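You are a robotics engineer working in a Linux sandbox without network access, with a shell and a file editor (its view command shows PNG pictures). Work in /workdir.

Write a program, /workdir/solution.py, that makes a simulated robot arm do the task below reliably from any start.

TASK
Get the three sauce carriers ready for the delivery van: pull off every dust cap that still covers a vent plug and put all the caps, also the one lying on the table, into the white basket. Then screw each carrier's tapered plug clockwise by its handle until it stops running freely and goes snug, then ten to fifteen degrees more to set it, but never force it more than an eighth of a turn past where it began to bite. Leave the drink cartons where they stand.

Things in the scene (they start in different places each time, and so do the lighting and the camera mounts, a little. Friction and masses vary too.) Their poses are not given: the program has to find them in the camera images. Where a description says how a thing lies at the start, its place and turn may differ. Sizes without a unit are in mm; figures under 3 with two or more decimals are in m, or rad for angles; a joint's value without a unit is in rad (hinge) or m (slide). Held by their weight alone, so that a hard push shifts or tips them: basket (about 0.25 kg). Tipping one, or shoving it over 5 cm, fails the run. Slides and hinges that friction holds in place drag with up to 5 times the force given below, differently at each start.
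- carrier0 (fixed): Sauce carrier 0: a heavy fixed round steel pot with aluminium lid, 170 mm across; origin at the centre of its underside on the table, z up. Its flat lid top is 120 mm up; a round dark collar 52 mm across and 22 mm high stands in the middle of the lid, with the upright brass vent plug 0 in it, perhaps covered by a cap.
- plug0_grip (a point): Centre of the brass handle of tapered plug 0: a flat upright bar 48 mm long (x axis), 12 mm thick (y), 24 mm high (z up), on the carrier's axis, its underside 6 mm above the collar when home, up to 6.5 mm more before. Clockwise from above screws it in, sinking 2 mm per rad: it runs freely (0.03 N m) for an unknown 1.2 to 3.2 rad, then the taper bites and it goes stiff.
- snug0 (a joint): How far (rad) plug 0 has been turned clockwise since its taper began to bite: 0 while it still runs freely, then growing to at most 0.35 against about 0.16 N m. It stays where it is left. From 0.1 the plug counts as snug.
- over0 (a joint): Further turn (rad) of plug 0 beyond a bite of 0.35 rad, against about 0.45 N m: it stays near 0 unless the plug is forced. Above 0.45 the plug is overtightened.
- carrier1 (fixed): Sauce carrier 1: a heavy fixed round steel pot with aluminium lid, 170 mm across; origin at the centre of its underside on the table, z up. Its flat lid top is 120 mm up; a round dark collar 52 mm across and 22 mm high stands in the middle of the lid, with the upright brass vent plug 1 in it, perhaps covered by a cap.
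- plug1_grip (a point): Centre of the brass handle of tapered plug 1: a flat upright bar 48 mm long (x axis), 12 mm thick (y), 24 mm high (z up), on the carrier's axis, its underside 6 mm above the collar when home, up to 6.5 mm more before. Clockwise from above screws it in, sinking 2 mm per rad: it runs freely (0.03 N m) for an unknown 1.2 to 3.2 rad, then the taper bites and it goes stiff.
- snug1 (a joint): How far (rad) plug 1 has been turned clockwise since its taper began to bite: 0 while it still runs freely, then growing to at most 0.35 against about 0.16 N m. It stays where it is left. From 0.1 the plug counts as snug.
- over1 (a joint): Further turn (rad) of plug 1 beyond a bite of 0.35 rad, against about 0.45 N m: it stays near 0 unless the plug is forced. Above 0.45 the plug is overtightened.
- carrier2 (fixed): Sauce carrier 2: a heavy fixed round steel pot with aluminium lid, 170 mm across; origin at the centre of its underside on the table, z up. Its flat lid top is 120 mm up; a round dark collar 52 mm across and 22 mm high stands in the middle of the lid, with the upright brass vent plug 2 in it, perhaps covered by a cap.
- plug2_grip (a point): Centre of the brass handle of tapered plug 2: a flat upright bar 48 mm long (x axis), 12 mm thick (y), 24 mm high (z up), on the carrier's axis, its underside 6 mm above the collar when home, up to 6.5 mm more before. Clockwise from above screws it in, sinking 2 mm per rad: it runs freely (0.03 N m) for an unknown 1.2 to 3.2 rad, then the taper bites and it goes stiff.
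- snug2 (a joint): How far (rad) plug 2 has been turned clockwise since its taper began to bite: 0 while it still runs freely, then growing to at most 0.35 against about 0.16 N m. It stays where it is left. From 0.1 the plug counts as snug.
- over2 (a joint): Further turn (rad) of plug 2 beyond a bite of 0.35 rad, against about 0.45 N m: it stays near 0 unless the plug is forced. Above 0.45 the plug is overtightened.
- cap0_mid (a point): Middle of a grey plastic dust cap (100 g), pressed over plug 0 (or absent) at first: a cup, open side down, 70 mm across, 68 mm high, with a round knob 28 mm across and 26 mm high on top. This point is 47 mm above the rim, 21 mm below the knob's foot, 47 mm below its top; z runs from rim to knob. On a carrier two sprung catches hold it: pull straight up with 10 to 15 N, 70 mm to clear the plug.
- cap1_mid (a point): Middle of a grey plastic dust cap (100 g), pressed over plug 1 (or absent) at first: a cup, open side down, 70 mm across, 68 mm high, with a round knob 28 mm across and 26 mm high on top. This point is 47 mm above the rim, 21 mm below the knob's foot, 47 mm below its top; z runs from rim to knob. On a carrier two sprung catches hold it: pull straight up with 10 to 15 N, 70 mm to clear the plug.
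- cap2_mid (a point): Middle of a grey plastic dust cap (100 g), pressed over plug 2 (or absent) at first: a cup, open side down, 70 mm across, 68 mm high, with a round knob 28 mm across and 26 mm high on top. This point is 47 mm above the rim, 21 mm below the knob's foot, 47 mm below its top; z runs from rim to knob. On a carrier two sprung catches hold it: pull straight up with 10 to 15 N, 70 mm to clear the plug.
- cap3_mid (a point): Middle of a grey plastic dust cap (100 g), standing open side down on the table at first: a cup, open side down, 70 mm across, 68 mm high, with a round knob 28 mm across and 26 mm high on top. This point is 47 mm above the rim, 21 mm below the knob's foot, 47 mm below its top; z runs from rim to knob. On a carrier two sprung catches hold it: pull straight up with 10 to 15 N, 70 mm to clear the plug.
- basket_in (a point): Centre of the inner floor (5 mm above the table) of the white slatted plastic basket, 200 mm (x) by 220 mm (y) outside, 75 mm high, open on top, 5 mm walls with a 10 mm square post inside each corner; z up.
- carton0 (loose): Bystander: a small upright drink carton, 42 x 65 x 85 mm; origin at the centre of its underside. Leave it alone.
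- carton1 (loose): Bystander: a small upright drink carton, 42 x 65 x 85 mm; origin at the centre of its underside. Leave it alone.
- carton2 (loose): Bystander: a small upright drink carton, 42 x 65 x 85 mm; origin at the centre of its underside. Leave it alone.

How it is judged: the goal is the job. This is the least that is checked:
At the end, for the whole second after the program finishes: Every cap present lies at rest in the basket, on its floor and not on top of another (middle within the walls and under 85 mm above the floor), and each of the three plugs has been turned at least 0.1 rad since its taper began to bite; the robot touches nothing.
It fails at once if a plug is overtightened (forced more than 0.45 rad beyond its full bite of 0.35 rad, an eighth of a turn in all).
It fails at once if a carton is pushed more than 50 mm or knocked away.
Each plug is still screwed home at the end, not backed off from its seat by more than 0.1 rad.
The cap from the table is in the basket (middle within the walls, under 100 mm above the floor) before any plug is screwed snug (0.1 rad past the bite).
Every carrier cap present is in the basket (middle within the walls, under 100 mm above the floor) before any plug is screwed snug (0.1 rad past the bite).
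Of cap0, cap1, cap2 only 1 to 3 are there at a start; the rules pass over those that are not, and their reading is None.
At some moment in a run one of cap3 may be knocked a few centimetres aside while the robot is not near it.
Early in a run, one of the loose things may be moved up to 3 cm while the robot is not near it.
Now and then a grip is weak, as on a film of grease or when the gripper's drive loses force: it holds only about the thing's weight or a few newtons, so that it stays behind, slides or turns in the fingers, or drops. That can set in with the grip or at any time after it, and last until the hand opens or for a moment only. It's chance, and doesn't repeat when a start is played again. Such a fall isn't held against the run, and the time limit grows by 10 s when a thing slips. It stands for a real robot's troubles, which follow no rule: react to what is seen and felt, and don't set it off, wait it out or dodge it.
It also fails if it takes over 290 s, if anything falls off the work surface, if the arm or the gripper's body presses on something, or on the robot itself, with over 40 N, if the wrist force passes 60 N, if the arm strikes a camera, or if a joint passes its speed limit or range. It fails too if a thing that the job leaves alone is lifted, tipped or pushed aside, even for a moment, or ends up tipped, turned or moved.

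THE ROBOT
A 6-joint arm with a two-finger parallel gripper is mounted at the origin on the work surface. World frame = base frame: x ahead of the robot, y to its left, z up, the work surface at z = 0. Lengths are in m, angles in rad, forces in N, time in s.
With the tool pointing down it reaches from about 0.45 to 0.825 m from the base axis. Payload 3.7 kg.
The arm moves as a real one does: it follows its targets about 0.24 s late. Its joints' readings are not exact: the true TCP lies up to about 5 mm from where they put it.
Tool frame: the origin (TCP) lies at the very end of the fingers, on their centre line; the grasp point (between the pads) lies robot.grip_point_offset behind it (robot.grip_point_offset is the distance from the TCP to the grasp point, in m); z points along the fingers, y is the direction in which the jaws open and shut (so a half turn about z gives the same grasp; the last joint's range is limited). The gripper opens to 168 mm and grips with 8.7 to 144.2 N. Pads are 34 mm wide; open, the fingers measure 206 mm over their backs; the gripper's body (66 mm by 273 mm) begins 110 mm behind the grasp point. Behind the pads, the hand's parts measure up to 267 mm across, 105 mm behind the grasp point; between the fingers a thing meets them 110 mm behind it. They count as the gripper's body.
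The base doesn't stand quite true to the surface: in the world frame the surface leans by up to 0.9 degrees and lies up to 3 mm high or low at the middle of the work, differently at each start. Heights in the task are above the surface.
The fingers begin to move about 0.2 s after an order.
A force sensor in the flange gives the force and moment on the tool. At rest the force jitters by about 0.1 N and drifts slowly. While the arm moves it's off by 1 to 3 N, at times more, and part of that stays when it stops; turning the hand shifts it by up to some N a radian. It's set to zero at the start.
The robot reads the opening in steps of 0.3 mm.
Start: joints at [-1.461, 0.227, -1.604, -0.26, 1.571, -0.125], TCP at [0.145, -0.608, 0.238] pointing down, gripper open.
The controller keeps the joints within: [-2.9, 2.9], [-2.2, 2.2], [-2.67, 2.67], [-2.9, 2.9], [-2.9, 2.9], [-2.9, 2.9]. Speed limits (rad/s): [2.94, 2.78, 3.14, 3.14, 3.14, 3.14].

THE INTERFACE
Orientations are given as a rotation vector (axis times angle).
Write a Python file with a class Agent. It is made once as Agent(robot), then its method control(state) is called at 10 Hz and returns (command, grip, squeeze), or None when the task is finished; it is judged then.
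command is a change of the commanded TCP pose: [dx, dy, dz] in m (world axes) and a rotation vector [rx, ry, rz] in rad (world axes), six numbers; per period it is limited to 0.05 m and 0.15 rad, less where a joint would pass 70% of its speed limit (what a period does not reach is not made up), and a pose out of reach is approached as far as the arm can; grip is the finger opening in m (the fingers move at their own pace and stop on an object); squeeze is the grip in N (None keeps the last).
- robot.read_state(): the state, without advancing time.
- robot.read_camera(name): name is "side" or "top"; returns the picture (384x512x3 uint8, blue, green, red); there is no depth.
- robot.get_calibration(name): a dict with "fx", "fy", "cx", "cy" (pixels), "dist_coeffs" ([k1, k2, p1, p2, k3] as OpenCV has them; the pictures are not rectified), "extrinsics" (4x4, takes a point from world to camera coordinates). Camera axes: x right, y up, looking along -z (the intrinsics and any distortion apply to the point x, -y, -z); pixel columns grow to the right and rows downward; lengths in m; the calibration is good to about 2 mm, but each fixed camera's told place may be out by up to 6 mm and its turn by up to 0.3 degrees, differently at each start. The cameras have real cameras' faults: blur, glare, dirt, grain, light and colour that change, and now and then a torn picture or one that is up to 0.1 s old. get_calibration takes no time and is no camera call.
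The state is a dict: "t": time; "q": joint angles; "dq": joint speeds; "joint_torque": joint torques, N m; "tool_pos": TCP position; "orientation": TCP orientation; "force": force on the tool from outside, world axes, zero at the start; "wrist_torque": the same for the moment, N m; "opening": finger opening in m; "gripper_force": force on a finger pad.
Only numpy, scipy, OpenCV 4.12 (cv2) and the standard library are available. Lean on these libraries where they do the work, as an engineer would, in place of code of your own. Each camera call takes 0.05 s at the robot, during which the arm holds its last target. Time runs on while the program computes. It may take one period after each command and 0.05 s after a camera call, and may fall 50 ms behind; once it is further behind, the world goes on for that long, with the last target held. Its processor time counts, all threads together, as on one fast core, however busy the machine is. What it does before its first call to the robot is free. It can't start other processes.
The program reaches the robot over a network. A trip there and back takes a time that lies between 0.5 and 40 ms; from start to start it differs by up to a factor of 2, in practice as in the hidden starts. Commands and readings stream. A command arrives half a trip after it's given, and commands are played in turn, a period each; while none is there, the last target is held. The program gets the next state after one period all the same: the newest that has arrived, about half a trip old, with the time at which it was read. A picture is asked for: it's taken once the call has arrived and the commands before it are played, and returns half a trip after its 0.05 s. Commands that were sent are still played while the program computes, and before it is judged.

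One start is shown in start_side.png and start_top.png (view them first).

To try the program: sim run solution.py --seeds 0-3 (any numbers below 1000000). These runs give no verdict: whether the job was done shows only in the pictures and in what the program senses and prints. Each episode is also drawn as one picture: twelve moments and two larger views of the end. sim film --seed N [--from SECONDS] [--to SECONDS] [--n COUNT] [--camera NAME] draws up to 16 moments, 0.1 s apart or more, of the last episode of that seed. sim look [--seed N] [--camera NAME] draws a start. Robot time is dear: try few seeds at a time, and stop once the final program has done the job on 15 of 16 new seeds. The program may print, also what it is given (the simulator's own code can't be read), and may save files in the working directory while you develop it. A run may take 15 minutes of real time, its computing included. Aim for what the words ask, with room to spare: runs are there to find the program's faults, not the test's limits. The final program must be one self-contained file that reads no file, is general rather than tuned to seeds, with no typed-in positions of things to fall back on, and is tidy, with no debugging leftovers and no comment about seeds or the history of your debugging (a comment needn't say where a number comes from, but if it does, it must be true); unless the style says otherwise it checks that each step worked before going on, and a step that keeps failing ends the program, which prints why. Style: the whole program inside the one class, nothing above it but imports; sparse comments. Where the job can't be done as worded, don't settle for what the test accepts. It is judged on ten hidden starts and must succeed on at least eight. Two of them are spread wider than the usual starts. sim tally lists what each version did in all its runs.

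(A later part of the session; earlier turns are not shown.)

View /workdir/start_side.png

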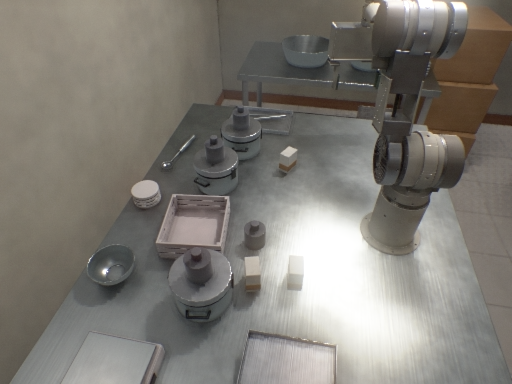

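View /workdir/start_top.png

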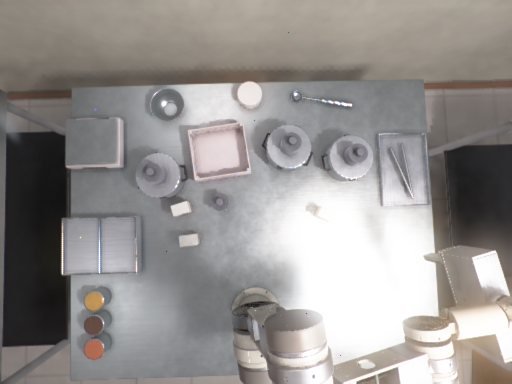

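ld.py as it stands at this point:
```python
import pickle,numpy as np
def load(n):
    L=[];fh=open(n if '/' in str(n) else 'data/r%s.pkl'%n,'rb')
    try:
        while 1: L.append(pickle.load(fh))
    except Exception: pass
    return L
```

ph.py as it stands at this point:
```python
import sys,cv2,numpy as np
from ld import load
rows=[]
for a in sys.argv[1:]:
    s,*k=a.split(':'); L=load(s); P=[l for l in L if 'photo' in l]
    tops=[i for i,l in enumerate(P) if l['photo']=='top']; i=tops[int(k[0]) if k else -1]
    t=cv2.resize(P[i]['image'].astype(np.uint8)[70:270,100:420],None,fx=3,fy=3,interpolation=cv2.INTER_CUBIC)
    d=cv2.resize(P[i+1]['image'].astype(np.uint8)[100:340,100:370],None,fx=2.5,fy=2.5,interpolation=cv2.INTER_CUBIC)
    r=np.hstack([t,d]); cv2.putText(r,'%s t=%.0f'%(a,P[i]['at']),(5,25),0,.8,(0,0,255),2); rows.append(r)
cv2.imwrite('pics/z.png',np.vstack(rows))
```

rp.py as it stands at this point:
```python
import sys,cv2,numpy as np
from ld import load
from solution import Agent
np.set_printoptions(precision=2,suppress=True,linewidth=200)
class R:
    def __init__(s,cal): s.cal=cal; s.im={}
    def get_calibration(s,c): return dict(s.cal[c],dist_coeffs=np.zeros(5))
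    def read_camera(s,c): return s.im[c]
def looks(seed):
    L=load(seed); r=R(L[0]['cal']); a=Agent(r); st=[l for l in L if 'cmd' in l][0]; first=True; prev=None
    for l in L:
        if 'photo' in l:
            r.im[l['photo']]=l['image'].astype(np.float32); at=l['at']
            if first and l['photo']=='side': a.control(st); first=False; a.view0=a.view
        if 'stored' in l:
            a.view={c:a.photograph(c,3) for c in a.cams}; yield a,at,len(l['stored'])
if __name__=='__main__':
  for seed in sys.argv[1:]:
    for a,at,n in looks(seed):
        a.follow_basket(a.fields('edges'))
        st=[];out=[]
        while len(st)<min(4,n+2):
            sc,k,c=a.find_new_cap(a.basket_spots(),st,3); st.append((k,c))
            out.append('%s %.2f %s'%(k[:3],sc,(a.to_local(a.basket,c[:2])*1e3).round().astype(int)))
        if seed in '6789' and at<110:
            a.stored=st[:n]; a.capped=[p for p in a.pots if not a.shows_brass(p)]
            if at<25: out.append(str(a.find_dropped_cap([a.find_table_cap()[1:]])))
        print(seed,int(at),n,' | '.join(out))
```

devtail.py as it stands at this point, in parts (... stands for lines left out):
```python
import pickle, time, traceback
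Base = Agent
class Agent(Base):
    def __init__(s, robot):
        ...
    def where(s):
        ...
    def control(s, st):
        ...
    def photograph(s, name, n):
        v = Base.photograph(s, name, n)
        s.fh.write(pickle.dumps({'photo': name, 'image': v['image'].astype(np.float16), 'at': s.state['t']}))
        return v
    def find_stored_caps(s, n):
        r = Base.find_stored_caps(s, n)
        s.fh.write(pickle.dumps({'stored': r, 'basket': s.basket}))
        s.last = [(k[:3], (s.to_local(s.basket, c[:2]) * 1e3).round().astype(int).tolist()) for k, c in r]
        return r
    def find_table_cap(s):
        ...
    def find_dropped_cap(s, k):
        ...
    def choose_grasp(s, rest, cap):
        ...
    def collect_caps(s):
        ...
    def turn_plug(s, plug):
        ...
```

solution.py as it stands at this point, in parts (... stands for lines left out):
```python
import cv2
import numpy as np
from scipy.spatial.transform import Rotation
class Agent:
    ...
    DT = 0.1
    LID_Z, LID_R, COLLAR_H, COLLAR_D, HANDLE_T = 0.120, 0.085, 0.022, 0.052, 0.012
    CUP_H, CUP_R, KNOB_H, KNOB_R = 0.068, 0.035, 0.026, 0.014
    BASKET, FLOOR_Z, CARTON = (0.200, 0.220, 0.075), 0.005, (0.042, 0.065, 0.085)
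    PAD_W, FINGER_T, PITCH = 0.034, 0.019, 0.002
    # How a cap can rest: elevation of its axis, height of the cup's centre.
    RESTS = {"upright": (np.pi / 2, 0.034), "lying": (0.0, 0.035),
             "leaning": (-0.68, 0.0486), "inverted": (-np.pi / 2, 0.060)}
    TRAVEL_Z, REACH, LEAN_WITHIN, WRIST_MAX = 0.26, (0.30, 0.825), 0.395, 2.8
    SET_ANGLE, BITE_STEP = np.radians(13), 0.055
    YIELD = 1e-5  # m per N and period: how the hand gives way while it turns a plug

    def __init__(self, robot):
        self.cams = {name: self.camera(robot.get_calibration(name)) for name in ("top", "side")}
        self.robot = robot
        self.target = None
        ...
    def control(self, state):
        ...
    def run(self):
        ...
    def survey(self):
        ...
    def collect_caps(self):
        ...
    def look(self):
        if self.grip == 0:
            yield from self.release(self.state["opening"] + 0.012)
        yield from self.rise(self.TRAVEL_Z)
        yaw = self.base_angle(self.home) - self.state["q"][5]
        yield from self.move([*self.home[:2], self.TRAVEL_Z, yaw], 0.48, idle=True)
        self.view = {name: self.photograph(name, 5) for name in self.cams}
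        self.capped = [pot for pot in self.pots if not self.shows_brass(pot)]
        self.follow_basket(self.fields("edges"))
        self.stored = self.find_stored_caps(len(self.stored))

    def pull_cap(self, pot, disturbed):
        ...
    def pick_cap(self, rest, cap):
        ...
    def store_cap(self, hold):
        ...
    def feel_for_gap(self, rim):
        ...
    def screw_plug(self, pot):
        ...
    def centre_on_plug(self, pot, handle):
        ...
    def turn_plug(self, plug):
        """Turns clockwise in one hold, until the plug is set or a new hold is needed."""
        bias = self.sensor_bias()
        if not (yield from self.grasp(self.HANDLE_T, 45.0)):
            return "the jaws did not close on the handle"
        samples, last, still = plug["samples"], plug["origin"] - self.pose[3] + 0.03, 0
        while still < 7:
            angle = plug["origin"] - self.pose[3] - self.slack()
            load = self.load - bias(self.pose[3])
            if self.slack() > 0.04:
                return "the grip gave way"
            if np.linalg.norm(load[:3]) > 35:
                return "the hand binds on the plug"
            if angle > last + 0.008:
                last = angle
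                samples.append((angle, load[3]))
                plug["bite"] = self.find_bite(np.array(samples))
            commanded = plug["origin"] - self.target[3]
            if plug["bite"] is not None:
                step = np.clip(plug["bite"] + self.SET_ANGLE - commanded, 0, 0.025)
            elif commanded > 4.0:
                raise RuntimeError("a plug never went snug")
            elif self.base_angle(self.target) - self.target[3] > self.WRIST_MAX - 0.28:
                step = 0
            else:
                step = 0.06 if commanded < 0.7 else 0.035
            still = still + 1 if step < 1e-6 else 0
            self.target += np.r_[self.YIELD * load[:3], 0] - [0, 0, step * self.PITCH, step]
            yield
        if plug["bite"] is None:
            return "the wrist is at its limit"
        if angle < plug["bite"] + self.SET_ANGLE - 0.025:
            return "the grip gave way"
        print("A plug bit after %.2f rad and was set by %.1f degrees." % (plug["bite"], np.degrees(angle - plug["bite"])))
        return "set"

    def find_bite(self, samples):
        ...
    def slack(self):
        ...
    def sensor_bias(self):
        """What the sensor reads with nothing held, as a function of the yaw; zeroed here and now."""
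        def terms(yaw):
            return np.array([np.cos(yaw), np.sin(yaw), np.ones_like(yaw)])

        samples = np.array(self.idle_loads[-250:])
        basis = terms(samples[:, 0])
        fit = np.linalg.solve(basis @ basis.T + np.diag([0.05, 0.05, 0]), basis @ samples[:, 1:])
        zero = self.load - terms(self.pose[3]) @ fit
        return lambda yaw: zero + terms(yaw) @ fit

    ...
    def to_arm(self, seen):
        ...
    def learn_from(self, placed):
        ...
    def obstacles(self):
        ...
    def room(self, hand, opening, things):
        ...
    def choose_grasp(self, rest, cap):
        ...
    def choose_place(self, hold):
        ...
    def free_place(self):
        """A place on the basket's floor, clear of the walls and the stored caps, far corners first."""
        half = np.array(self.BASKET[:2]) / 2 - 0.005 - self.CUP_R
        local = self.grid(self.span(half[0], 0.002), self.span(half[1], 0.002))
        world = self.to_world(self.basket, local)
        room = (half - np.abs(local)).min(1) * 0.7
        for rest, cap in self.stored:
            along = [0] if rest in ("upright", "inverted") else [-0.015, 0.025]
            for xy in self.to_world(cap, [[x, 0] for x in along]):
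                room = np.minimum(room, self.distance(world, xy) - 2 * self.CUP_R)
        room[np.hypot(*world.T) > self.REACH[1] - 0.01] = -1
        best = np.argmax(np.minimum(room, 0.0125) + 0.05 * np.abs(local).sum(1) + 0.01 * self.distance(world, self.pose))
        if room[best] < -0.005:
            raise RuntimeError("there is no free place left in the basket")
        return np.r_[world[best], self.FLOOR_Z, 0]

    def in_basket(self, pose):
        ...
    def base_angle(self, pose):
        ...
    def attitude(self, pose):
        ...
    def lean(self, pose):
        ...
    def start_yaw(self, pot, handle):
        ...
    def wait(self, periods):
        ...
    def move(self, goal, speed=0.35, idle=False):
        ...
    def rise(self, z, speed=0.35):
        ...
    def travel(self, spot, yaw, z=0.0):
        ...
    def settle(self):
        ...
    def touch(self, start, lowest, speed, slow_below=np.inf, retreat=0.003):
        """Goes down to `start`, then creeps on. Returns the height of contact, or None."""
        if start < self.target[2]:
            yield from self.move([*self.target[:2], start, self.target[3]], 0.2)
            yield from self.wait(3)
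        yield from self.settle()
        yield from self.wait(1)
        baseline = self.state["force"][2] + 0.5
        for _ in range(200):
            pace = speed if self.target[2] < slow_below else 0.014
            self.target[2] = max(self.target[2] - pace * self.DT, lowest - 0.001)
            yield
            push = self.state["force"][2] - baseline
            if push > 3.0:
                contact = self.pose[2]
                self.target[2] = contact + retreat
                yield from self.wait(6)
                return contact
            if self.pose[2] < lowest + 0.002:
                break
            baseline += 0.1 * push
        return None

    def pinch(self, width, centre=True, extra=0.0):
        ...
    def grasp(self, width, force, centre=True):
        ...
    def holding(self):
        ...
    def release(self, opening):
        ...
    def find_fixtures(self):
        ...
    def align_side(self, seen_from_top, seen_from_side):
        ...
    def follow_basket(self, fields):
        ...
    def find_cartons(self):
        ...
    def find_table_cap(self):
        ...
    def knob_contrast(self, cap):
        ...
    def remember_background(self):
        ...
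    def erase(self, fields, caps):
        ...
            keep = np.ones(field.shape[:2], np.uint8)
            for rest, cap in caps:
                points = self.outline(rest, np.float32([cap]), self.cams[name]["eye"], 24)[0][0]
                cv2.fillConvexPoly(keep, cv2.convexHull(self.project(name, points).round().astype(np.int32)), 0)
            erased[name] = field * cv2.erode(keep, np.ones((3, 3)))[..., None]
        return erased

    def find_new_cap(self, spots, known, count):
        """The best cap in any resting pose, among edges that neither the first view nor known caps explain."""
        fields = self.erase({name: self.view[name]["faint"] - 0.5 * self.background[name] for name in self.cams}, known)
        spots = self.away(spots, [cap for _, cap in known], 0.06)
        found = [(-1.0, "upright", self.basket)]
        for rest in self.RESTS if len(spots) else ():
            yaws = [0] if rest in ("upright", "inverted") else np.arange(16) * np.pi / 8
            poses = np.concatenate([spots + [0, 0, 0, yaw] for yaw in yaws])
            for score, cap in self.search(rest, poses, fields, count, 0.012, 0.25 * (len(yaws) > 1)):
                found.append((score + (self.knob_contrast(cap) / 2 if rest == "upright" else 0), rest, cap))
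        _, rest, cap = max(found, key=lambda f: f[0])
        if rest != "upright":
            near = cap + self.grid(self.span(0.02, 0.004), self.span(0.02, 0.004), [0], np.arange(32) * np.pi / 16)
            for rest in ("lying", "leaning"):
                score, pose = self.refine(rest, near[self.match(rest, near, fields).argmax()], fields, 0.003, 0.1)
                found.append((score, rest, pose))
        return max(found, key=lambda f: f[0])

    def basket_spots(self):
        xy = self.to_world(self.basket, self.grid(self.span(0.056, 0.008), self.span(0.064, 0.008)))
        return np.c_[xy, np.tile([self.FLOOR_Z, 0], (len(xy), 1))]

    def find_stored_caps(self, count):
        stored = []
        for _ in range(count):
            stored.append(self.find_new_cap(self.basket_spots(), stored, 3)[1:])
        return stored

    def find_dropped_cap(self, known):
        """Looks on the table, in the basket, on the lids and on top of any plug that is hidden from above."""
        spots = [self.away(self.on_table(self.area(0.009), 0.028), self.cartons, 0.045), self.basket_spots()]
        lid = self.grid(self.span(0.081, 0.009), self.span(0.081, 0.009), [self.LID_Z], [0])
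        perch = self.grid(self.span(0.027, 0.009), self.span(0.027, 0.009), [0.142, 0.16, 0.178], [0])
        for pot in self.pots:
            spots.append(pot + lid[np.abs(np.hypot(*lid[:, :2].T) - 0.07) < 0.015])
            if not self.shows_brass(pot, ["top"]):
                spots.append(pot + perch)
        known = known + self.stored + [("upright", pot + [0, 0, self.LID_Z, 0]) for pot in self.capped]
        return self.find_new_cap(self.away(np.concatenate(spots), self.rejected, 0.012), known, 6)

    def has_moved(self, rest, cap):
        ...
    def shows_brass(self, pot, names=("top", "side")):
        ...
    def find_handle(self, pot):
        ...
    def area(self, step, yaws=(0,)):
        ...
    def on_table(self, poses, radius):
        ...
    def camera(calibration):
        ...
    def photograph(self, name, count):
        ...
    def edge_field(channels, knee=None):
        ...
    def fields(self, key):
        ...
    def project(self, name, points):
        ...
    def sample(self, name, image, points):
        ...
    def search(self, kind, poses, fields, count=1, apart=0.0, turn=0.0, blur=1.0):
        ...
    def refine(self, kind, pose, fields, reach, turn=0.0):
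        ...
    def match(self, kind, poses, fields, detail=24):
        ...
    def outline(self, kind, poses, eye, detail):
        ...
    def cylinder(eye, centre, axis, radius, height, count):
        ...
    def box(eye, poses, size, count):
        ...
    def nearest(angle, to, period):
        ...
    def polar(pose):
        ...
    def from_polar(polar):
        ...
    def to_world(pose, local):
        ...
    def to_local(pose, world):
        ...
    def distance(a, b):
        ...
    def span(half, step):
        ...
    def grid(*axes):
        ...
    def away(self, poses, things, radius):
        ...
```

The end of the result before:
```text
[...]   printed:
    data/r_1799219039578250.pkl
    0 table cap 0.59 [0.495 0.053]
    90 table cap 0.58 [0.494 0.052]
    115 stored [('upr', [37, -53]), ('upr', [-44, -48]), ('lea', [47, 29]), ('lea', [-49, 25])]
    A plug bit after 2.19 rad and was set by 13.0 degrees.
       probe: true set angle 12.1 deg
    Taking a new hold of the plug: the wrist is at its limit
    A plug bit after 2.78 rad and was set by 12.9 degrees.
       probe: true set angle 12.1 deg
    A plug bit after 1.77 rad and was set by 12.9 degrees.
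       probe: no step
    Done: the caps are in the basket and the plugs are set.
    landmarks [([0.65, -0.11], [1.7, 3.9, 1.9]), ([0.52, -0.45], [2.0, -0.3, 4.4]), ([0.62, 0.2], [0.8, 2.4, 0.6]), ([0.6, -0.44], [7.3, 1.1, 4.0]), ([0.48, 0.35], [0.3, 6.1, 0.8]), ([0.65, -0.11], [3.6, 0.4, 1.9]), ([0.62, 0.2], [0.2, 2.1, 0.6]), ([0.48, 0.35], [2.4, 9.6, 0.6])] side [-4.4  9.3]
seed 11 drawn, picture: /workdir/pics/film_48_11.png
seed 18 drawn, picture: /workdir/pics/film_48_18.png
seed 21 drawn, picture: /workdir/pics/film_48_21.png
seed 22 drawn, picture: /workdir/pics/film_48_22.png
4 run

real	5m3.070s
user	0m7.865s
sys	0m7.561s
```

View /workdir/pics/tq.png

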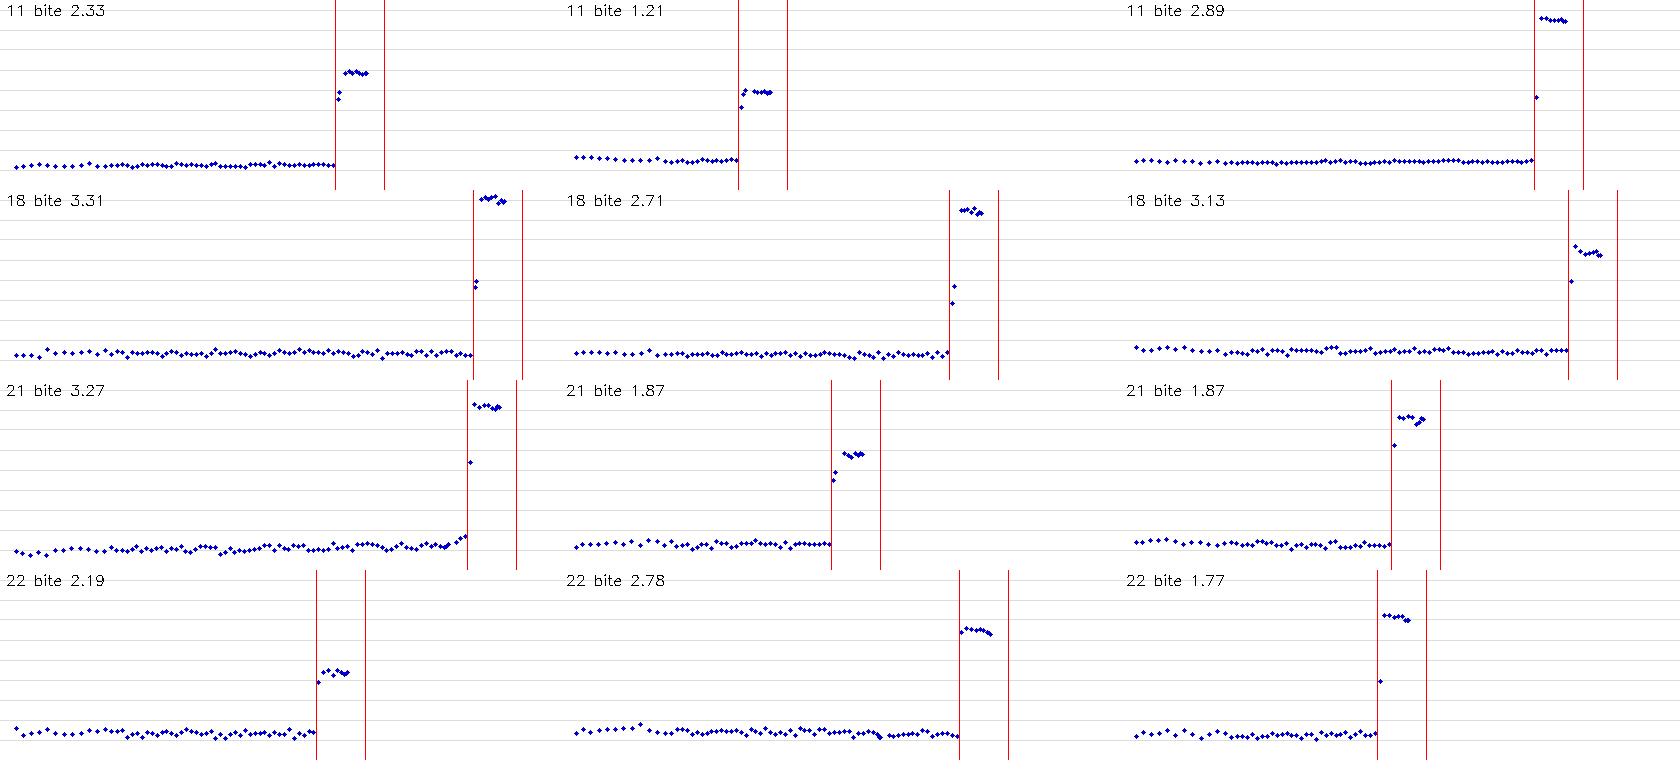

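```bash
cd /workdir; python3 - <<'E'
from ld import load
import numpy as np
np.set_printoptions(precision=2,suppress=True,linewidth=220)
for s in (11,18,21,22):
    L=load(s)
    for i,l in enumerate(L):
        if 'plug' in l and l['outcome']=='set':
            M=[x for x in L[i:i+31] if 'cmd' in x]; m=np.array([x['wrist_torque'][2] for x in M]); last=l['plug']['samples'][-1][1]
            prev=[x for x in L[i-10:i] if 'cmd' in x][3]['wrist_torque'][2]
            print(s,'%.2f'%last,(m-prev+last)[6::1])
E
python3 ph.py 22 21; OMP_NUM_THREADS=1 python3 rp.py 22
```

View /workdir/pics/z.png

```text
11 0.48 [0.48 0.49 0.49 0.48 0.48 0.49 0.49 0.48 0.48 0.47 0.49 0.48 0.49 0.49 0.54 0.69 0.85 0.86 0.86 0.86 0.86 0.32 0.37 0.  ]
11 0.39 [ 0.39  0.38  0.38  0.38  0.38  0.39  0.38  0.38  0.38  0.38  0.38  0.38  0.38  0.39  0.38  0.52  0.68  0.83  0.98  0.99  1.    0.32  0.37 -0.01]
11 0.74 [0.74 0.74 0.74 0.74 0.75 0.75 0.75 0.74 0.74 0.74 0.74 0.75 0.75 0.74 0.75 0.73 0.74 0.83 0.98 0.99 1.   0.27 0.33 0.  ]
18 0.79 [ 0.8   0.8   0.79  0.78  0.79  0.8   0.8   0.79  0.8   0.79  0.8   0.8   0.79  0.79  0.79  0.77  0.84  0.96  1.    1.01  1.    0.29  0.33 -0.01]
18 0.73 [ 0.73  0.73  0.74  0.75  0.74  0.74  0.74  0.72  0.73  0.73  0.72  0.73  0.72  0.73  0.73  0.72  0.75  0.74  0.82  0.92  0.96  0.24  0.27 -0.04]
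18 0.52 [ 0.5   0.52  0.51  0.51  0.51  0.51  0.52  0.51  0.51  0.51  0.51  0.5   0.51  0.5   0.52  0.51  0.64  0.78  0.95  0.99  0.97  0.25  0.31 -0.04]
21 0.71 [0.71 0.72 0.71 0.71 0.72 0.72 0.71 0.72 0.72 0.72 0.74 0.73 0.73 0.74 0.73 0.72 0.73 0.72 0.72 0.73 0.72 0.36 0.41 0.01]
21 0.48 [0.48 0.5  0.5  0.48 0.47 0.46 0.46 0.47 0.46 0.48 0.49 0.47 0.48 0.47 0.52 0.67 0.67 0.67 0.68 0.68 0.68 0.37 0.4  0.  ]
21 0.65 [0.69 0.69 0.66 0.68 0.67 0.67 0.66 0.66 0.67 0.67 0.68 0.68 0.68 0.67 0.67 0.65 0.79 0.93 0.99 0.98 1.01 0.3  0.37 0.  ]
22 0.34 [0.36 0.35 0.34 0.34 0.33 0.33 0.35 0.36 0.34 0.34 0.33 0.34 0.34 0.34 0.34 0.44 0.58 0.74 0.89 1.   1.02 0.32 0.37 0.02]
22 0.53 [ 0.51  0.52  0.52  0.51  0.52  0.54  0.52  0.52  0.51  0.52  0.52  0.52  0.52  0.52  0.54  0.63  0.75  0.89  0.99  0.98  0.97  0.26  0.31 -0.03]
22 0.60 [ 0.6   0.6   0.6   0.59  0.58  0.59  0.59  0.6   0.6   0.62  0.62  0.6   0.6   0.61  0.63  0.62  0.61  0.61  0.61  0.61  0.59  0.34  0.39 -0.01]
22 31 1 upr 0.61 [-42 -46] | lea 0.26 [16 30] | lea 0.25 [-67  27]
22 59 2 upr 0.53 [ 37 -52] | upr 0.48 [-44 -46] | lea 0.26 [-67  27] | lea 0.20 [42 28]
22 90 3 upr 0.53 [ 37 -52] | upr 0.48 [-44 -46] | lea 0.40 [52 29] | lea 0.32 [-71  27]
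22 114 4 upr 0.52 [ 37 -53] | upr 0.47 [-44 -46] | lea 0.38 [50 29] | lea 0.31 [-48  26]
```

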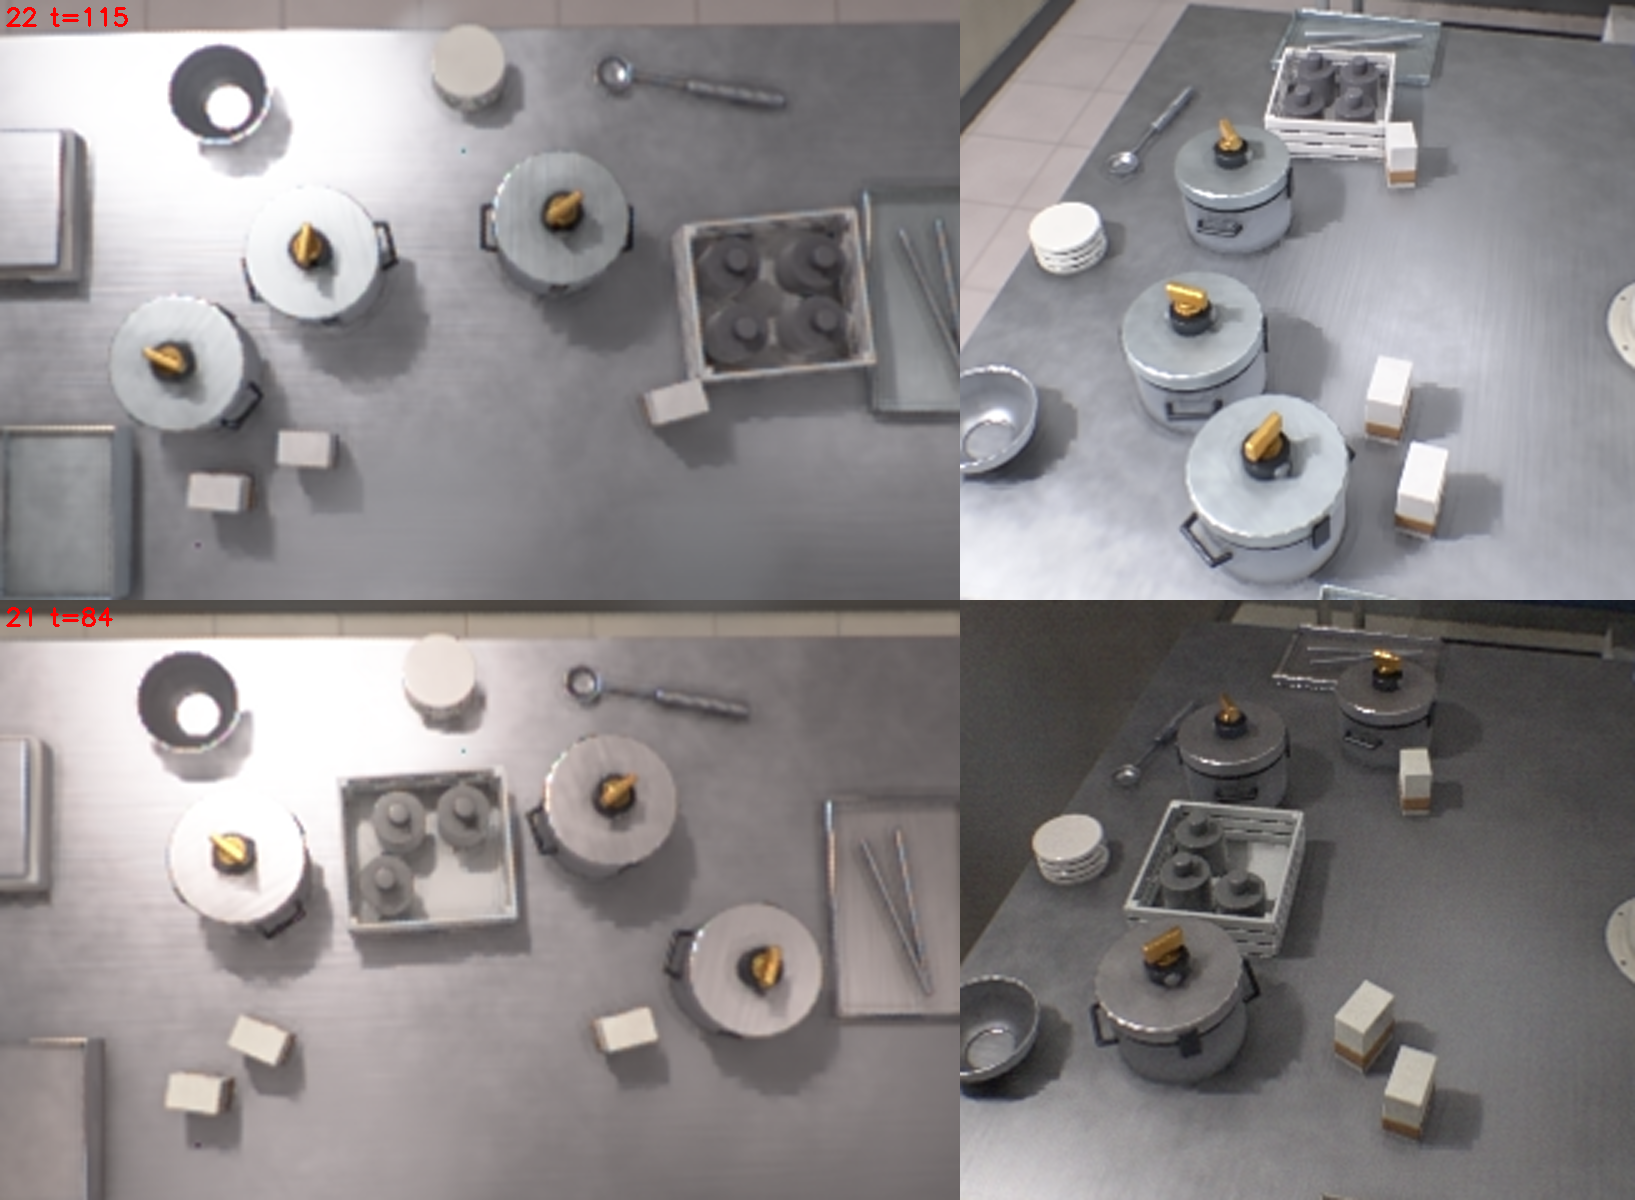

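```bash
cd /workdir; python3 - <<'E'
s=open('solution.py').read()
def rep(a,b):
    global s
    assert s.count(a)==1,(s.count(a),a); s=s.replace(a,b)
a=s.index("    def find_stored_caps("); b=s.index("    def find_dropped_cap(")
s=s[:a]+'''    def find_stored_caps(self):
        """Caps that were set down upright are looked for where they were left, the others anywhere."""
        stored = []
        for rest, cap in self.stored:
            near = self.away(cap + self.grid(self.span(0.024, 0.004), self.span(0.024, 0.004), [0], [0]),
                             [other for _, other in stored], 0.06)
            if rest == "upright" and len(near):
                score, cap = self.search(rest, near, self.new_edges([]), 3, 0.008)[0]
                if score + self.knob_contrast(cap) > 0.33:
                    stored.append((rest, cap))
        while len(stored) < len(self.stored):
            stored.append(self.find_new_cap(self.basket_spots(), stored, 3)[1:])
        return stored

'''+s[b:]
rep("self.find_stored_caps(len(self.stored))","self.find_stored_caps()")
rep('''    def find_new_cap(self, spots, known, count):
        """The best cap in any resting pose, among edges that neither the first view nor known caps explain."""
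        fields = self.erase({name: self.view[name]["faint"] - 0.5 * self.background[name] for name in self.cams}, known)
''','''    def new_edges(self, known):
        """Edges that neither the first view nor the known caps explain."""
        return self.erase({name: self.view[name]["faint"] - 0.5 * self.background[name] for name in self.cams}, known)

    def find_new_cap(self, spots, known, count):
        """The best (score, rest, pose) for one more cap, however it lies."""
        fields = self.new_edges(known)
''')
rep("SET_ANGLE, BITE_STEP = np.radians(13), 0.055","# The hand's turn past the bite; the give in the hold takes about a degree and a half of it.\n    SET_ANGLE = np.radians(14)\n    BITE_STEP = 0.055  # N m above the free-running torque")
rep('''        print("A plug bit after %.2f rad and was set by %.1f degrees." % (plug["bite"], np.degrees(angle - plug["bite"])))''','''        print("A plug bit after %.2f rad; the hand turned %.1f degrees more."
              % (plug["bite"], np.degrees(angle - plug["bite"])))''')
rep("self.WRIST_MAX - 0.28","self.WRIST_MAX - 0.25")
open('solution.py','w').write(s)
s=open('devtail.py').read().replace("find_stored_caps(s, n)","find_stored_caps(s)")
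open('devtail.py','w').write(s)
E
cat > rp2.py <<'E'
import sys,numpy as np
from rp import *
for seed in sys.argv[1:]:
    L=load(seed); C=[l for l in L if 'cmd' in l]
    rel=[b for a,b in zip(C,C[1:]) if b['tag'].startswith('store_cap/release') and not a['tag'].startswith('store_cap/release')]
    for a,at,n in looks(seed):
        a.follow_basket(a.fields('edges'))
        a.stored=[('upright',np.r_[r['pose'][:2],.005,0]) for r in rel if r['t']<at]
        out=[]
        for _,c in a.stored:
            near=c+a.grid(a.span(.024,.004),a.span(.024,.004),[0],[0]); sc,p=a.search('upright',near,a.new_edges([]),3,.008)[0]
            out.append('%.2f %s'%(sc+a.knob_contrast(p),(a.to_local(a.basket,p[:2])*1e3).round().astype(int)))
        print(seed,int(at),out,[k[:3] for k,_ in a.find_stored_caps()])
E
for s in "22 2" "21 3" "11 18" "4 5"; do OMP_NUM_THREADS=1 python3 rp2.py $s > /tmp/q_${s// /}.txt & done; wait; cat /tmp/q_*; sed -n 1,330p solution.py
```

```text
11 34 ['0.63 [-43 -45]'] ['upr']
11 62 ['0.60 [-44 -45]', '0.62 [ 47 -54]'] ['upr', 'upr']
18 31 ['0.53 [-38  47]'] ['upr']
18 56 ['0.50 [-37  47]', '0.61 [-49 -46]'] ['upr', 'upr']
21 30 ['0.60 [-39  55]'] ['upr']
21 59 ['0.50 [-39  55]', '0.55 [40 32]'] ['upr', 'upr']
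21 83 ['0.46 [-39  56]', '0.61 [41 32]', '0.52 [ 45 -49]'] ['upr', 'upr', 'upr']
3 32 ['0.63 [ 37 -55]'] ['upr']
3 60 ['0.61 [ 37 -55]', '0.60 [43 52]'] ['upr', 'upr']
3 87 ['0.62 [ 37 -55]', '0.62 [42 52]', '0.58 [-38  45]'] ['upr', 'upr', 'upr']
22 31 ['0.68 [-42 -46]'] ['upr']
22 59 ['0.58 [-43 -46]', '0.60 [ 37 -52]'] ['upr', 'upr']
22 90 ['0.58 [-44 -46]', '0.60 [ 37 -52]', '0.52 [43 54]'] ['upr', 'upr', 'upr']
22 114 ['0.57 [-43 -46]', '0.59 [ 37 -52]', '0.51 [43 56]', '0.48 [-43  54]'] ['upr', 'upr', 'upr', 'upr']
2 32 ['0.60 [ 44 -53]'] ['upr']
2 62 ['0.53 [ 43 -54]', '0.65 [44 53]'] ['upr', 'upr']
2 87 ['0.55 [ 44 -54]', '0.66 [44 53]', '0.66 [-42  52]'] ['upr', 'upr', 'upr']
4 33 ['0.54 [-51 -54]'] ['upr']
4 58 ['0.47 [-51 -49]', '0.60 [ 39 -48]'] ['upr', 'upr']
5 31 ['0.66 [-38  53]'] ['upr']
5 57 ['0.66 [-38  52]', '0.70 [ 43 -55]'] ['upr', 'upr']
import cv2
import numpy as np
from scipy.spatial.transform import Rotation


class Agent:
    """Puts the dust caps into the basket, then screws the vent plugs snug.

    Poses are (x, y, z, yaw) and the tool points down. The steps are
    generators that yield once per control period.
    """

    DT = 0.1
    LID_Z, LID_R, COLLAR_H, COLLAR_D, HANDLE_T = 0.120, 0.085, 0.022, 0.052, 0.012
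    CUP_H, CUP_R, KNOB_H, KNOB_R = 0.068, 0.035, 0.026, 0.014
    BASKET, FLOOR_Z, CARTON = (0.200, 0.220, 0.075), 0.005, (0.042, 0.065, 0.085)
    PAD_W, FINGER_T, PITCH = 0.034, 0.019, 0.002
    # How a cap can rest: elevation of its axis, height of the cup's centre.
    RESTS = {"upright": (np.pi / 2, 0.034), "lying": (0.0, 0.035),
             "leaning": (-0.68, 0.0486), "inverted": (-np.pi / 2, 0.060)}
    TRAVEL_Z, REACH, LEAN_WITHIN, WRIST_MAX = 0.26, (0.30, 0.825), 0.395, 2.8
    # The hand's turn past the bite; the give in the hold takes about a degree and a half of it.
    SET_ANGLE = np.radians(14)
    BITE_STEP = 0.055  # N m above the free-running torque
    YIELD = 1e-5  # m per N and period: how the hand gives way while it turns a plug

    def __init__(self, robot):
        self.cams = {name: self.camera(robot.get_calibration(name)) for name in ("top", "side")}
        self.robot = robot
        self.target = None
        self.grip, self.squeeze = 0.06, 10.0
        self.landmarks = []
        self.idle_loads = []
        self.plan = self.run()

    def control(self, state):
        self.state = state
        axis = Rotation.from_rotvec(state["orientation"]).as_matrix()[:, 0]
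        yaw = self.nearest(np.arctan2(axis[1], axis[0]), state["q"][0] - state["q"][5], 2 * np.pi)
        self.pose = np.r_[state["tool_pos"], yaw]
        self.load = np.r_[state["force"], state["wrist_torque"][2]]
        if self.target is None:
            self.target, self.home = self.pose.copy(), self.pose.copy()
            radius, azimuth = self.polar(self.pose)[:2]
            self.arm_offset = radius * np.sin(azimuth - state["q"][0])
        before = self.target.copy()
        try:
            next(self.plan)
        except StopIteration:
            return None
        turn = self.attitude(self.target) * self.attitude(before).inv()
        return [*(self.target - before)[:3], *turn.as_rotvec()], self.grip, self.squeeze

    # ------------------------------------------------------------------ the job

    def run(self):
        try:
            yield from self.survey()
            yield from self.collect_caps()
            for pot in sorted(self.pots, key=lambda p: p[1]):
                yield from self.screw_plug(pot)
            print("Done: the caps are in the basket and the plugs are set.")
        except RuntimeError as reason:
            print("Stopped:", reason)
            yield from self.release(self.state["opening"] + 0.02)
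            yield from self.rise(self.TRAVEL_Z)
        yield from self.wait(5)

    def survey(self):
        for _ in range(3):
            self.view = {name: self.photograph(name, 7) for name in self.cams}
            if self.find_fixtures():
                break
            yield from self.wait(5)
        else:
            raise RuntimeError("the three carriers and the basket were not found")
        self.stored, self.rejected, self.blocked = [], [], []
        self.cartons = self.find_cartons()
        self.capped = [pot for pot in self.pots if not self.shows_brass(pot)]
        self.remember_background()

    def collect_caps(self):
        """Carrier caps first, which frees room for the hand; then the table's cap; then any dropped one."""
        total, table_cap_waits, failures = len(self.capped) + 1, True, 0
        while self.capped or len(self.stored) < total:
            if failures > 5:
                raise RuntimeError("a cap could not be found or brought into the basket")
            hold, from_carrier = None, bool(self.capped)
            if self.capped:
                pot = min(self.capped, key=lambda p: self.distance(p, self.basket))
                hold = yield from self.pull_cap(pot, failures > 0)
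            else:
                self.cartons = self.find_cartons()
                found = [self.find_table_cap()] if table_cap_waits else []
                if not found or (failures and found[0][0] < 0.47):
                    found.append(self.find_dropped_cap([]))
                score, rest, cap = max(found, key=lambda f: f[0])
                if score > 0.27 and self.in_basket(cap):
                    self.stored.append((rest, cap))
                    continue
                if score > 0.27:
                    hold = yield from self.pick_cap(rest, cap)
                    table_cap_waits = table_cap_waits and not hold
            placed = (yield from self.store_cap(hold)) if hold else None
            yield from self.look()
            if placed is None:
                print("A cap was missed or slipped; trying again.")
                failures += 1
                if len(self.stored) + len(self.capped) + table_cap_waits < total:
                    score, rest, cap = self.find_dropped_cap([self.find_table_cap()[1:]] if table_cap_waits else [])
                    if score > 0.32 and self.in_basket(cap):
                        self.stored.append((rest, cap))
            elif from_carrier:
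                self.learn_from(placed)

    def look(self):
        if self.grip == 0:
            yield from self.release(self.state["opening"] + 0.012)
        yield from self.rise(self.TRAVEL_Z)
        yaw = self.base_angle(self.home) - self.state["q"][5]
        yield from self.move([*self.home[:2], self.TRAVEL_Z, yaw], 0.48, idle=True)
        self.view = {name: self.photograph(name, 5) for name in self.cams}
        self.capped = [pot for pot in self.pots if not self.shows_brass(pot)]
        self.follow_basket(self.fields("edges"))
        self.stored = self.find_stored_caps()

    def pull_cap(self, pot, disturbed):
        """Pulls a cap off its carrier. Returns the hold, or None."""
        cap = seated = pot + [0, 0, self.LID_Z, 0]
        if disturbed:
            near = cap + self.grid(self.span(0.03, 0.005), self.span(0.03, 0.005), np.arange(0, 0.065, 0.008), [0])
            cap = self.search("upright", near, self.fields("faint"))[0][1]
        spot, margin = self.to_arm(cap + [0, 0, self.CUP_H, 0])
        self.grip = 0.10
        yield from self.travel(spot, self.base_angle(spot) - np.pi / 4, spot[2] + self.KNOB_H + 0.04)
        yield from self.move([*self.target[:2], spot[2] + min(margin, 0.012), self.target[3]], 0.15)
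        yield from self.wait(4)
        # Two pinches at right angles centre the hand on the knob.
        if not (yield from self.pinch(2 * self.KNOB_R)):
            return None
        yield from self.release(0.08)
        yield from self.move(self.target + [0, 0, 0, np.pi / 2], idle=True)
        yield from self.wait(3)
        if not (yield from self.pinch(2 * self.KNOB_R)):
            return None
        yield from self.release(0.046)
        shoulder = yield from self.touch(self.target[2], spot[2] - margin - 0.012, 0.009)
        if shoulder is None:
            return None
        if np.linalg.norm((cap - seated)[:3]) < 0.006:
            self.landmarks.append((cap, np.r_[self.pose[:2], shoulder - self.CUP_H] - cap[:3]))
        if not (yield from self.grasp(2 * self.KNOB_R, 60.0)):
            return None
        yield from self.rise(self.target[2] + 0.02, 0.03)
        yield from self.rise(self.target[2] + 0.065, 0.12)
        yield from self.wait(2)
        self.capped = [other for other in self.capped if other is not pot]
        return {"rest": "upright", "cap": np.array([0, 0, -self.CUP_H - 0.003, 0])} if self.holding() else None

    def pick_cap(self, rest, cap):
        """Lifts a loose cap. The hold that is returned has the cap's pose relative to the hand."""
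        hand, width, opening = self.choose_grasp(rest, cap)
        spot, margin = self.to_arm(hand)
        if not self.REACH[0] < np.hypot(*spot[:2]) < self.REACH[1]:
            raise RuntimeError("a cap lies out of reach")
        self.grip = opening
        yield from self.travel(spot, spot[3])
        if self.has_moved(rest, cap):
            return None
        start = spot[2] + cap[2] - hand[2] + self.CUP_H + self.KNOB_H + margin
        if rest == "upright":
            contact = yield from self.touch(start, spot[2] - margin - 0.004, 0.008, spot[2] + margin)
            if contact is None:
                self.rejected.append(cap)
            if contact is None or contact > spot[2] + 0.015:
                return None
        else:
            contact = yield from self.touch(start, spot[2], 0.008)
            if contact is not None and contact > spot[2] + 0.008:
                self.blocked.append(hand)
                return None
        if not (yield from self.grasp(width, 40.0, centre=False)):
            return None
        yield from self.rise(self.target[2] + 0.03, 0.08)
        if not self.holding():
            return None
        hang = hand[2] - cap[2] + 0.003
        foot = cap[:2] * (1 + hang * self.lean(spot) / np.hypot(*cap[:2]))
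        return {"rest": rest, "cap": np.r_[self.to_local(hand, foot), -hang, cap[3] - hand[3]]}

    def store_cap(self, hold):
        """Returns where, by the arm's readings, the cap was set down, or None if it was lost."""
        if not self.stored:
            self.follow_basket({name: self.photograph(name, 3)["edges"] for name in self.cams})
        place, hand, room = self.choose_place(hold)
        spot, margin = self.to_arm(hand)
        path = self.from_polar(np.linspace(self.polar(self.target), self.polar(spot), 30).T).T
        things = self.obstacles()
        below = np.array([self.distance(path, thing).min() < thing[2] + 0.08 for thing in things])
        z = max(things[below, 3].max() - hold["cap"][2] + 0.035, self.target[2], 0.15)
        yield from self.rise(z, 0.2)
        if self.holding():
            yield from self.move([*spot[:2], z, spot[3]], 0.3)
            yield from self.settle()
        if not self.holding():
            return None
        rim = spot[2] + self.BASKET[2] - self.FLOOR_Z
        if hold["rest"] == "upright":
            # The rim is passed slowly, in case the cap has shifted in the fingers.
            if (yield from self.touch(rim + margin + 0.01, rim - 0.010, 0.014, retreat=0.002)) is not None:
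                yield from self.feel_for_gap(rim)
            yield from self.touch(spot[2] + margin + 0.015, spot[2] - margin - 0.004, 0.009, spot[2] + margin, 0.0)
        else:
            lowest = spot[2] - margin if room > 0.003 else max(spot[2], self.BASKET[2] + margin)
            yield from self.touch(rim + 0.03, lowest, 0.009, retreat=0.0)
        held, placed = self.holding(), self.pose + [0, 0, hold["cap"][2], 0]
        yield from self.release(self.state["opening"] + 0.012)
        if not held:
            return None
        self.stored.append((hold["rest"], place))
        return placed

    def feel_for_gap(self, rim):
        """The held cap has landed on something: edge it toward the middle until it goes down."""
        inward = self.to_arm(self.basket)[0][:2] - self.target[:2]
        for _ in range(3):
            yield from self.rise(self.target[2] + 0.004)
            yield from self.move(self.target + np.r_[0.008 * inward / np.linalg.norm(inward), 0, 0])
            if (yield from self.touch(self.target[2], rim - 0.010, 0.008, retreat=0.002)) is None:
                return
        raise RuntimeError("the cap does not go down into the basket")

    def screw_plug(self, pot):
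        handle = self.find_handle(pot)
        for _ in range(3):
            if (yield from self.centre_on_plug(pot, handle)):
                break
            yield from self.look()
            handle = self.find_handle(pot)
        else:
            raise RuntimeError("a plug's collar could not be found by touch")
        plug = {"origin": self.target[3], "samples": [], "bite": None}
        for _ in range(6):
            outcome = yield from self.turn_plug(plug)
            yaw = self.pose[3] + (self.slack() if outcome == "the grip gave way" else 0)
            yield from self.release(0.064)
            if outcome == "set":
                yield from self.rise(self.TRAVEL_Z)
                return
            print("Taking a new hold of the plug:", outcome)
            rewound = self.start_yaw(pot, yaw)
            plug["origin"] += rewound - yaw
            yield from self.move([*self.target[:3], rewound], idle=True)
            yield from self.wait(5)
        raise RuntimeError("a plug could not be turned home")

    def centre_on_plug(self, pot, handle):
        """Feels the lid's height and the plug's axis, and leaves the open jaws astride the handle."""
        spot, margin = self.to_arm(pot + [0, 0, self.LID_Z, 0])
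        yaw = self.start_yaw(pot, handle)
        self.grip = 0.096
        yield from self.travel(spot, yaw - np.pi / 2)
        lid = yield from self.touch(spot[2] + margin, spot[2] - margin - 0.006, 0.003, retreat=0.008)
        # The collar's two catches may add to its width.
        if lid is None or not (yield from self.pinch(self.COLLAR_D, extra=0.012)):
            return False
        yield from self.release(0.076)
        # The lowest part of the handle is skipped, as the thicker stem is there.
        yield from self.move([*self.target[:2], lid + self.COLLAR_H + 0.017, yaw], idle=True)
        yield from self.wait(4)
        self.landmarks.append((pot, np.r_[self.pose[:2], lid - self.LID_Z] - pot[:3]))
        return True

    def turn_plug(self, plug):
        """Turns clockwise in one hold, until the plug is set or a new hold is needed."""
        bias = self.sensor_bias()
        if not (yield from self.grasp(self.HANDLE_T, 45.0)):
            return "the jaws did not close on the handle"
        samples, last, still = plug["samples"], plug["origin"] - self.pose[3] + 0.03, 0
        while still < 7:
            angle = plug["origin"] - self.pose[3] - self.slack()
            load = self.load - bias(self.pose[3])
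            if self.slack() > 0.04:
                return "the grip gave way"
            if np.linalg.norm(load[:3]) > 35:
                return "the hand binds on the plug"
            if angle > last + 0.008:
                last = angle
                samples.append((angle, load[3]))
                plug["bite"] = self.find_bite(np.array(samples))
            commanded = plug["origin"] - self.target[3]
            if plug["bite"] is not None:
                step = np.clip(plug["bite"] + self.SET_ANGLE - commanded, 0, 0.025)
            elif commanded > 4.0:
                raise RuntimeError("a plug never went snug")
            elif self.base_angle(self.target) - self.target[3] > self.WRIST_MAX - 0.25:
                step = 0
            else:
                step = 0.06 if commanded < 0.7 else 0.035
            still = still + 1 if step < 1e-6 else 0
            self.target += np.r_[self.YIELD * load[:3], 0] - [0, 0, step * self.PITCH, step]
            yield
        if plug["bite"] is None:
            return "the wrist is at its limit"
        if angle < plug["bite"] + self.SET_ANGLE - 0.025:
            return "the grip gave way"
        print("A plug bit after %.2f rad; the hand turned %.1f degrees more."
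              % (plug["bite"], np.degrees(angle - plug["bite"])))
        return "set"

    def find_bite(self, samples):
        """The angle at which the torque stepped up from its free-running level and stayed up."""
        angle, torque = samples.T
        for i in np.flatnonzero(angle[:-1] > 0.5):
            free = torque[(angle < angle[i] - 0.07) & (angle > angle[i] - 0.6)]
            if len(free) < 3:
                continue
            level = np.median(free) + self.BITE_STEP
            if min(torque[i], torque[i + 1], np.median(torque[i:])) > level:
                return (angle[i - 1] + angle[i]) / 2
        return None

    def slack(self):
        """How far the handle lags the hand when it pries the jaws apart."""
        return max(0.0, self.state["opening"] - self.HANDLE_T - 0.0004) / self.PAD_W

    def sensor_bias(self):
        """What the sensor reads with nothing held, as a function of the yaw; zeroed here and now."""
        def terms(yaw):
            return np.array([np.cos(yaw), np.sin(yaw), np.ones_like(yaw)])
```

```bash
cd /workdir; python3 - <<'E'
s=open('solution.py').read()
def rep(a,b):
    global s
    assert s.count(a)==1,(s.count(a),a); s=s.replace(a,b)
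rep('''            yield from self.touch(spot[2] + margin + 0.015, spot[2] - margin - 0.004, 0.009, spot[2] + margin, 0.0)
''','''            if not self.holding():
                return None
            yield from self.touch(spot[2] + margin + self.KNOB_H, spot[2] - margin - 0.004, 0.009,
                                  slow_below=spot[2] + margin, retreat=0.0)
''')
rep('''0.008, spot[2] + margin)''','''0.008, slow_below=spot[2] + margin)''')
rep('''            if self.pose[2] < lowest + 0.002:
''','''            if self.pose[2] < lowest + 0.002 or (self.grip == 0 and not self.holding()):
''')
rep("np.minimum(room, 0.0125) + 0.05 * np.abs(local).sum(1) + 0.01 * self.distance(world, self.pose))","np.minimum(room, 0.0125) + 0.15 * np.abs(local).sum(1)\n                         + 0.01 * self.distance(world, self.pose))")
rep("bias = self.sensor_bias()","bias = yield from self.sensor_bias()")
rep('''        zero = self.load - terms(self.pose[3]) @ fit
''','''        zero = np.zeros(4)
        for _ in range(4):
            yield
            zero += (self.load - terms(self.pose[3]) @ fit) / 4
''')
rep('''yaw], idle=True)
        yield from self.wait(4)
        self.landmarks''','''yaw], idle=True)
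        yield from self.wait(2)
        self.landmarks''')
rep('''rewound], idle=True)
            yield from self.wait(5)''','''rewound], idle=True)
            yield from self.wait(2)''')
rep("level = np.median(free) + self.BITE_STEP","level = max(np.median(free) + self.BITE_STEP, self.BITE_LEAST)")
rep("BITE_STEP = 0.055  # N m above the free-running torque","BITE_STEP, BITE_LEAST = 0.055, 0.115  # N m: above the free-running torque, and in all")
rep("        self.landmarks = []\n","        self.held_width = 0.0\n        self.landmarks = []\n")
open('solution.py','w').write(s)
E
time sim run solution.py --seeds 100-107
```

```text
seed 100: ran (125.57 s, 2.68 s of it while the program computed)
  peaks (forces smoothed over 0.04 s; joint_speed as a share of its limit): {'wrist_N': 21.43, 'joint_speed': 0.42}
  printed:
    The grip is weak; gripping again.
    A plug bit after 1.28 rad; the hand turned 13.9 degrees more.
    A plug bit after 2.01 rad; the hand turned 14.0 degrees more.
    A plug bit after 2.01 rad; the hand turned 13.9 degrees more.
    Done: the caps are in the basket and the plugs are set.
seed 101: ran (154.22 s, 2.13 s of it while the program computed)
  peaks (forces smoothed over 0.04 s; joint_speed as a share of its limit): {'wrist_N': 27.73, 'joint_speed': 0.55}
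  printed:
    A plug bit after 1.80 rad; the hand turned 14.0 degrees more.
    A plug bit after 2.15 rad; the hand turned 14.0 degrees more.
    A plug bit after 2.89 rad; the hand turned 14.0 degrees more.
    Done: the caps are in the basket and the plugs are set.
seed 102: ran (121.68 s, 2.45 s of it while the program computed)
  peaks (forces smoothed over 0.04 s; joint_speed as a share of its limit): {'wrist_N': 18.8, 'joint_speed': 0.42}
  printed:
    A plug bit after 1.45 rad; the hand turned 14.0 degrees more.
    A plug bit after 1.98 rad; the hand turned 14.0 degrees more.
    A plug bit after 2.57 rad; the hand turned 14.0 degrees more.
    Done: the caps are in the basket and the plugs are set.
seed 103: ran (169.01 s, 2.83 s of it while the program computed)
  peaks (forces smoothed over 0.04 s; joint_speed as a share of its limit): {'wrist_N': 27.53, 'joint_speed': 0.56}
  printed:
    A plug bit after 2.99 rad; the hand turned 13.9 degrees more.
    Taking a new hold of the plug: the wrist is at its limit
    A plug bit after 2.53 rad; the hand turned 14.0 degrees more.
    Taking a new hold of the plug: the wrist is at its limit
    A plug bit after 3.16 rad; the hand turned 14.0 degrees more.
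    Done: the caps are in the basket and the plugs are set.
seed 104: ran (187.81 s, 1.58 s of it while the program computed)
  peaks (forces smoothed over 0.04 s; joint_speed as a share of its limit): {'wrist_N': 28.92, 'joint_speed': 0.54}
  printed:
    A plug bit after 2.29 rad; the hand turned 13.9 degrees more.
    A plug bit after 1.97 rad; the hand turned 13.9 degrees more.
    A plug bit after 2.99 rad; the hand turned 14.0 degrees more.
    Done: the caps are in the basket and the plugs are set.
seed 105: ran (158.26 s, 1.96 s of it while the program computed)
  peaks (forces smoothed over 0.04 s; joint_speed as a share of its limit): {'wrist_N': 21.98, 'joint_speed': 0.43}
  printed:
    Taking a new hold of the plug: the wrist is at its limit
    A plug bit after 2.81 rad; the hand turned 14.0 degrees more.
    A plug bit after 1.77 rad; the hand turned 13.9 degrees more.
    A plug bit after 1.98 rad; the hand turned 13.9 degrees more.
    Done: the caps are in the basket and the plugs are set.
seed 106: ran (188.76 s, 2.42 s of it while the program computed)
  peaks (forces smoothed over 0.04 s; joint_speed as a share of its limit): {'wrist_N': 16.5, 'joint_speed': 0.54}
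  printed:
    The grip is weak; gripping again.
    Taking a new hold of the plug: the wrist is at its limit
    A plug bit after 3.34 rad; the hand turned 14.0 degrees more.
    A plug bit after 1.59 rad; the hand turned 14.0 degrees more.
    A plug bit after 2.57 rad; the hand turned 14.0 degrees more.
    Done: the caps are in the basket and the plugs are set.
seed 107: ran (161.12 s, 2.43 s of it while the program computed)
  peaks (forces smoothed over 0.04 s; joint_speed as a share of its limit): {'wrist_N': 28.16, 'joint_speed': 0.42}
  printed:
    A plug bit after 2.12 rad; the hand turned 14.0 degrees more.
    A plug bit after 2.68 rad; the hand turned 13.9 degrees more.
    A plug bit after 2.15 rad; the hand turned 14.0 degrees more.
    Done: the caps are in the basket and the plugs are set.
seed 100 drawn, picture: /workdir/pics/film_56_100.png
seed 101 drawn, picture: /workdir/pics/film_56_101.png
seed 102 drawn, picture: /workdir/pics/film_56_102.png
seed 103 drawn, picture: /workdir/pics/film_56_103.png
seed 104 drawn, picture: /workdir/pics/film_56_104.png
seed 105 drawn, picture: /workdir/pics/film_56_105.png
seed 106 drawn, picture: /workdir/pics/film_56_106.png
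seed 107 drawn, picture: /workdir/pics/film_56_107.png
8 run

real	8m25.017s
user	0m0.033s
sys	0m0.016s
```

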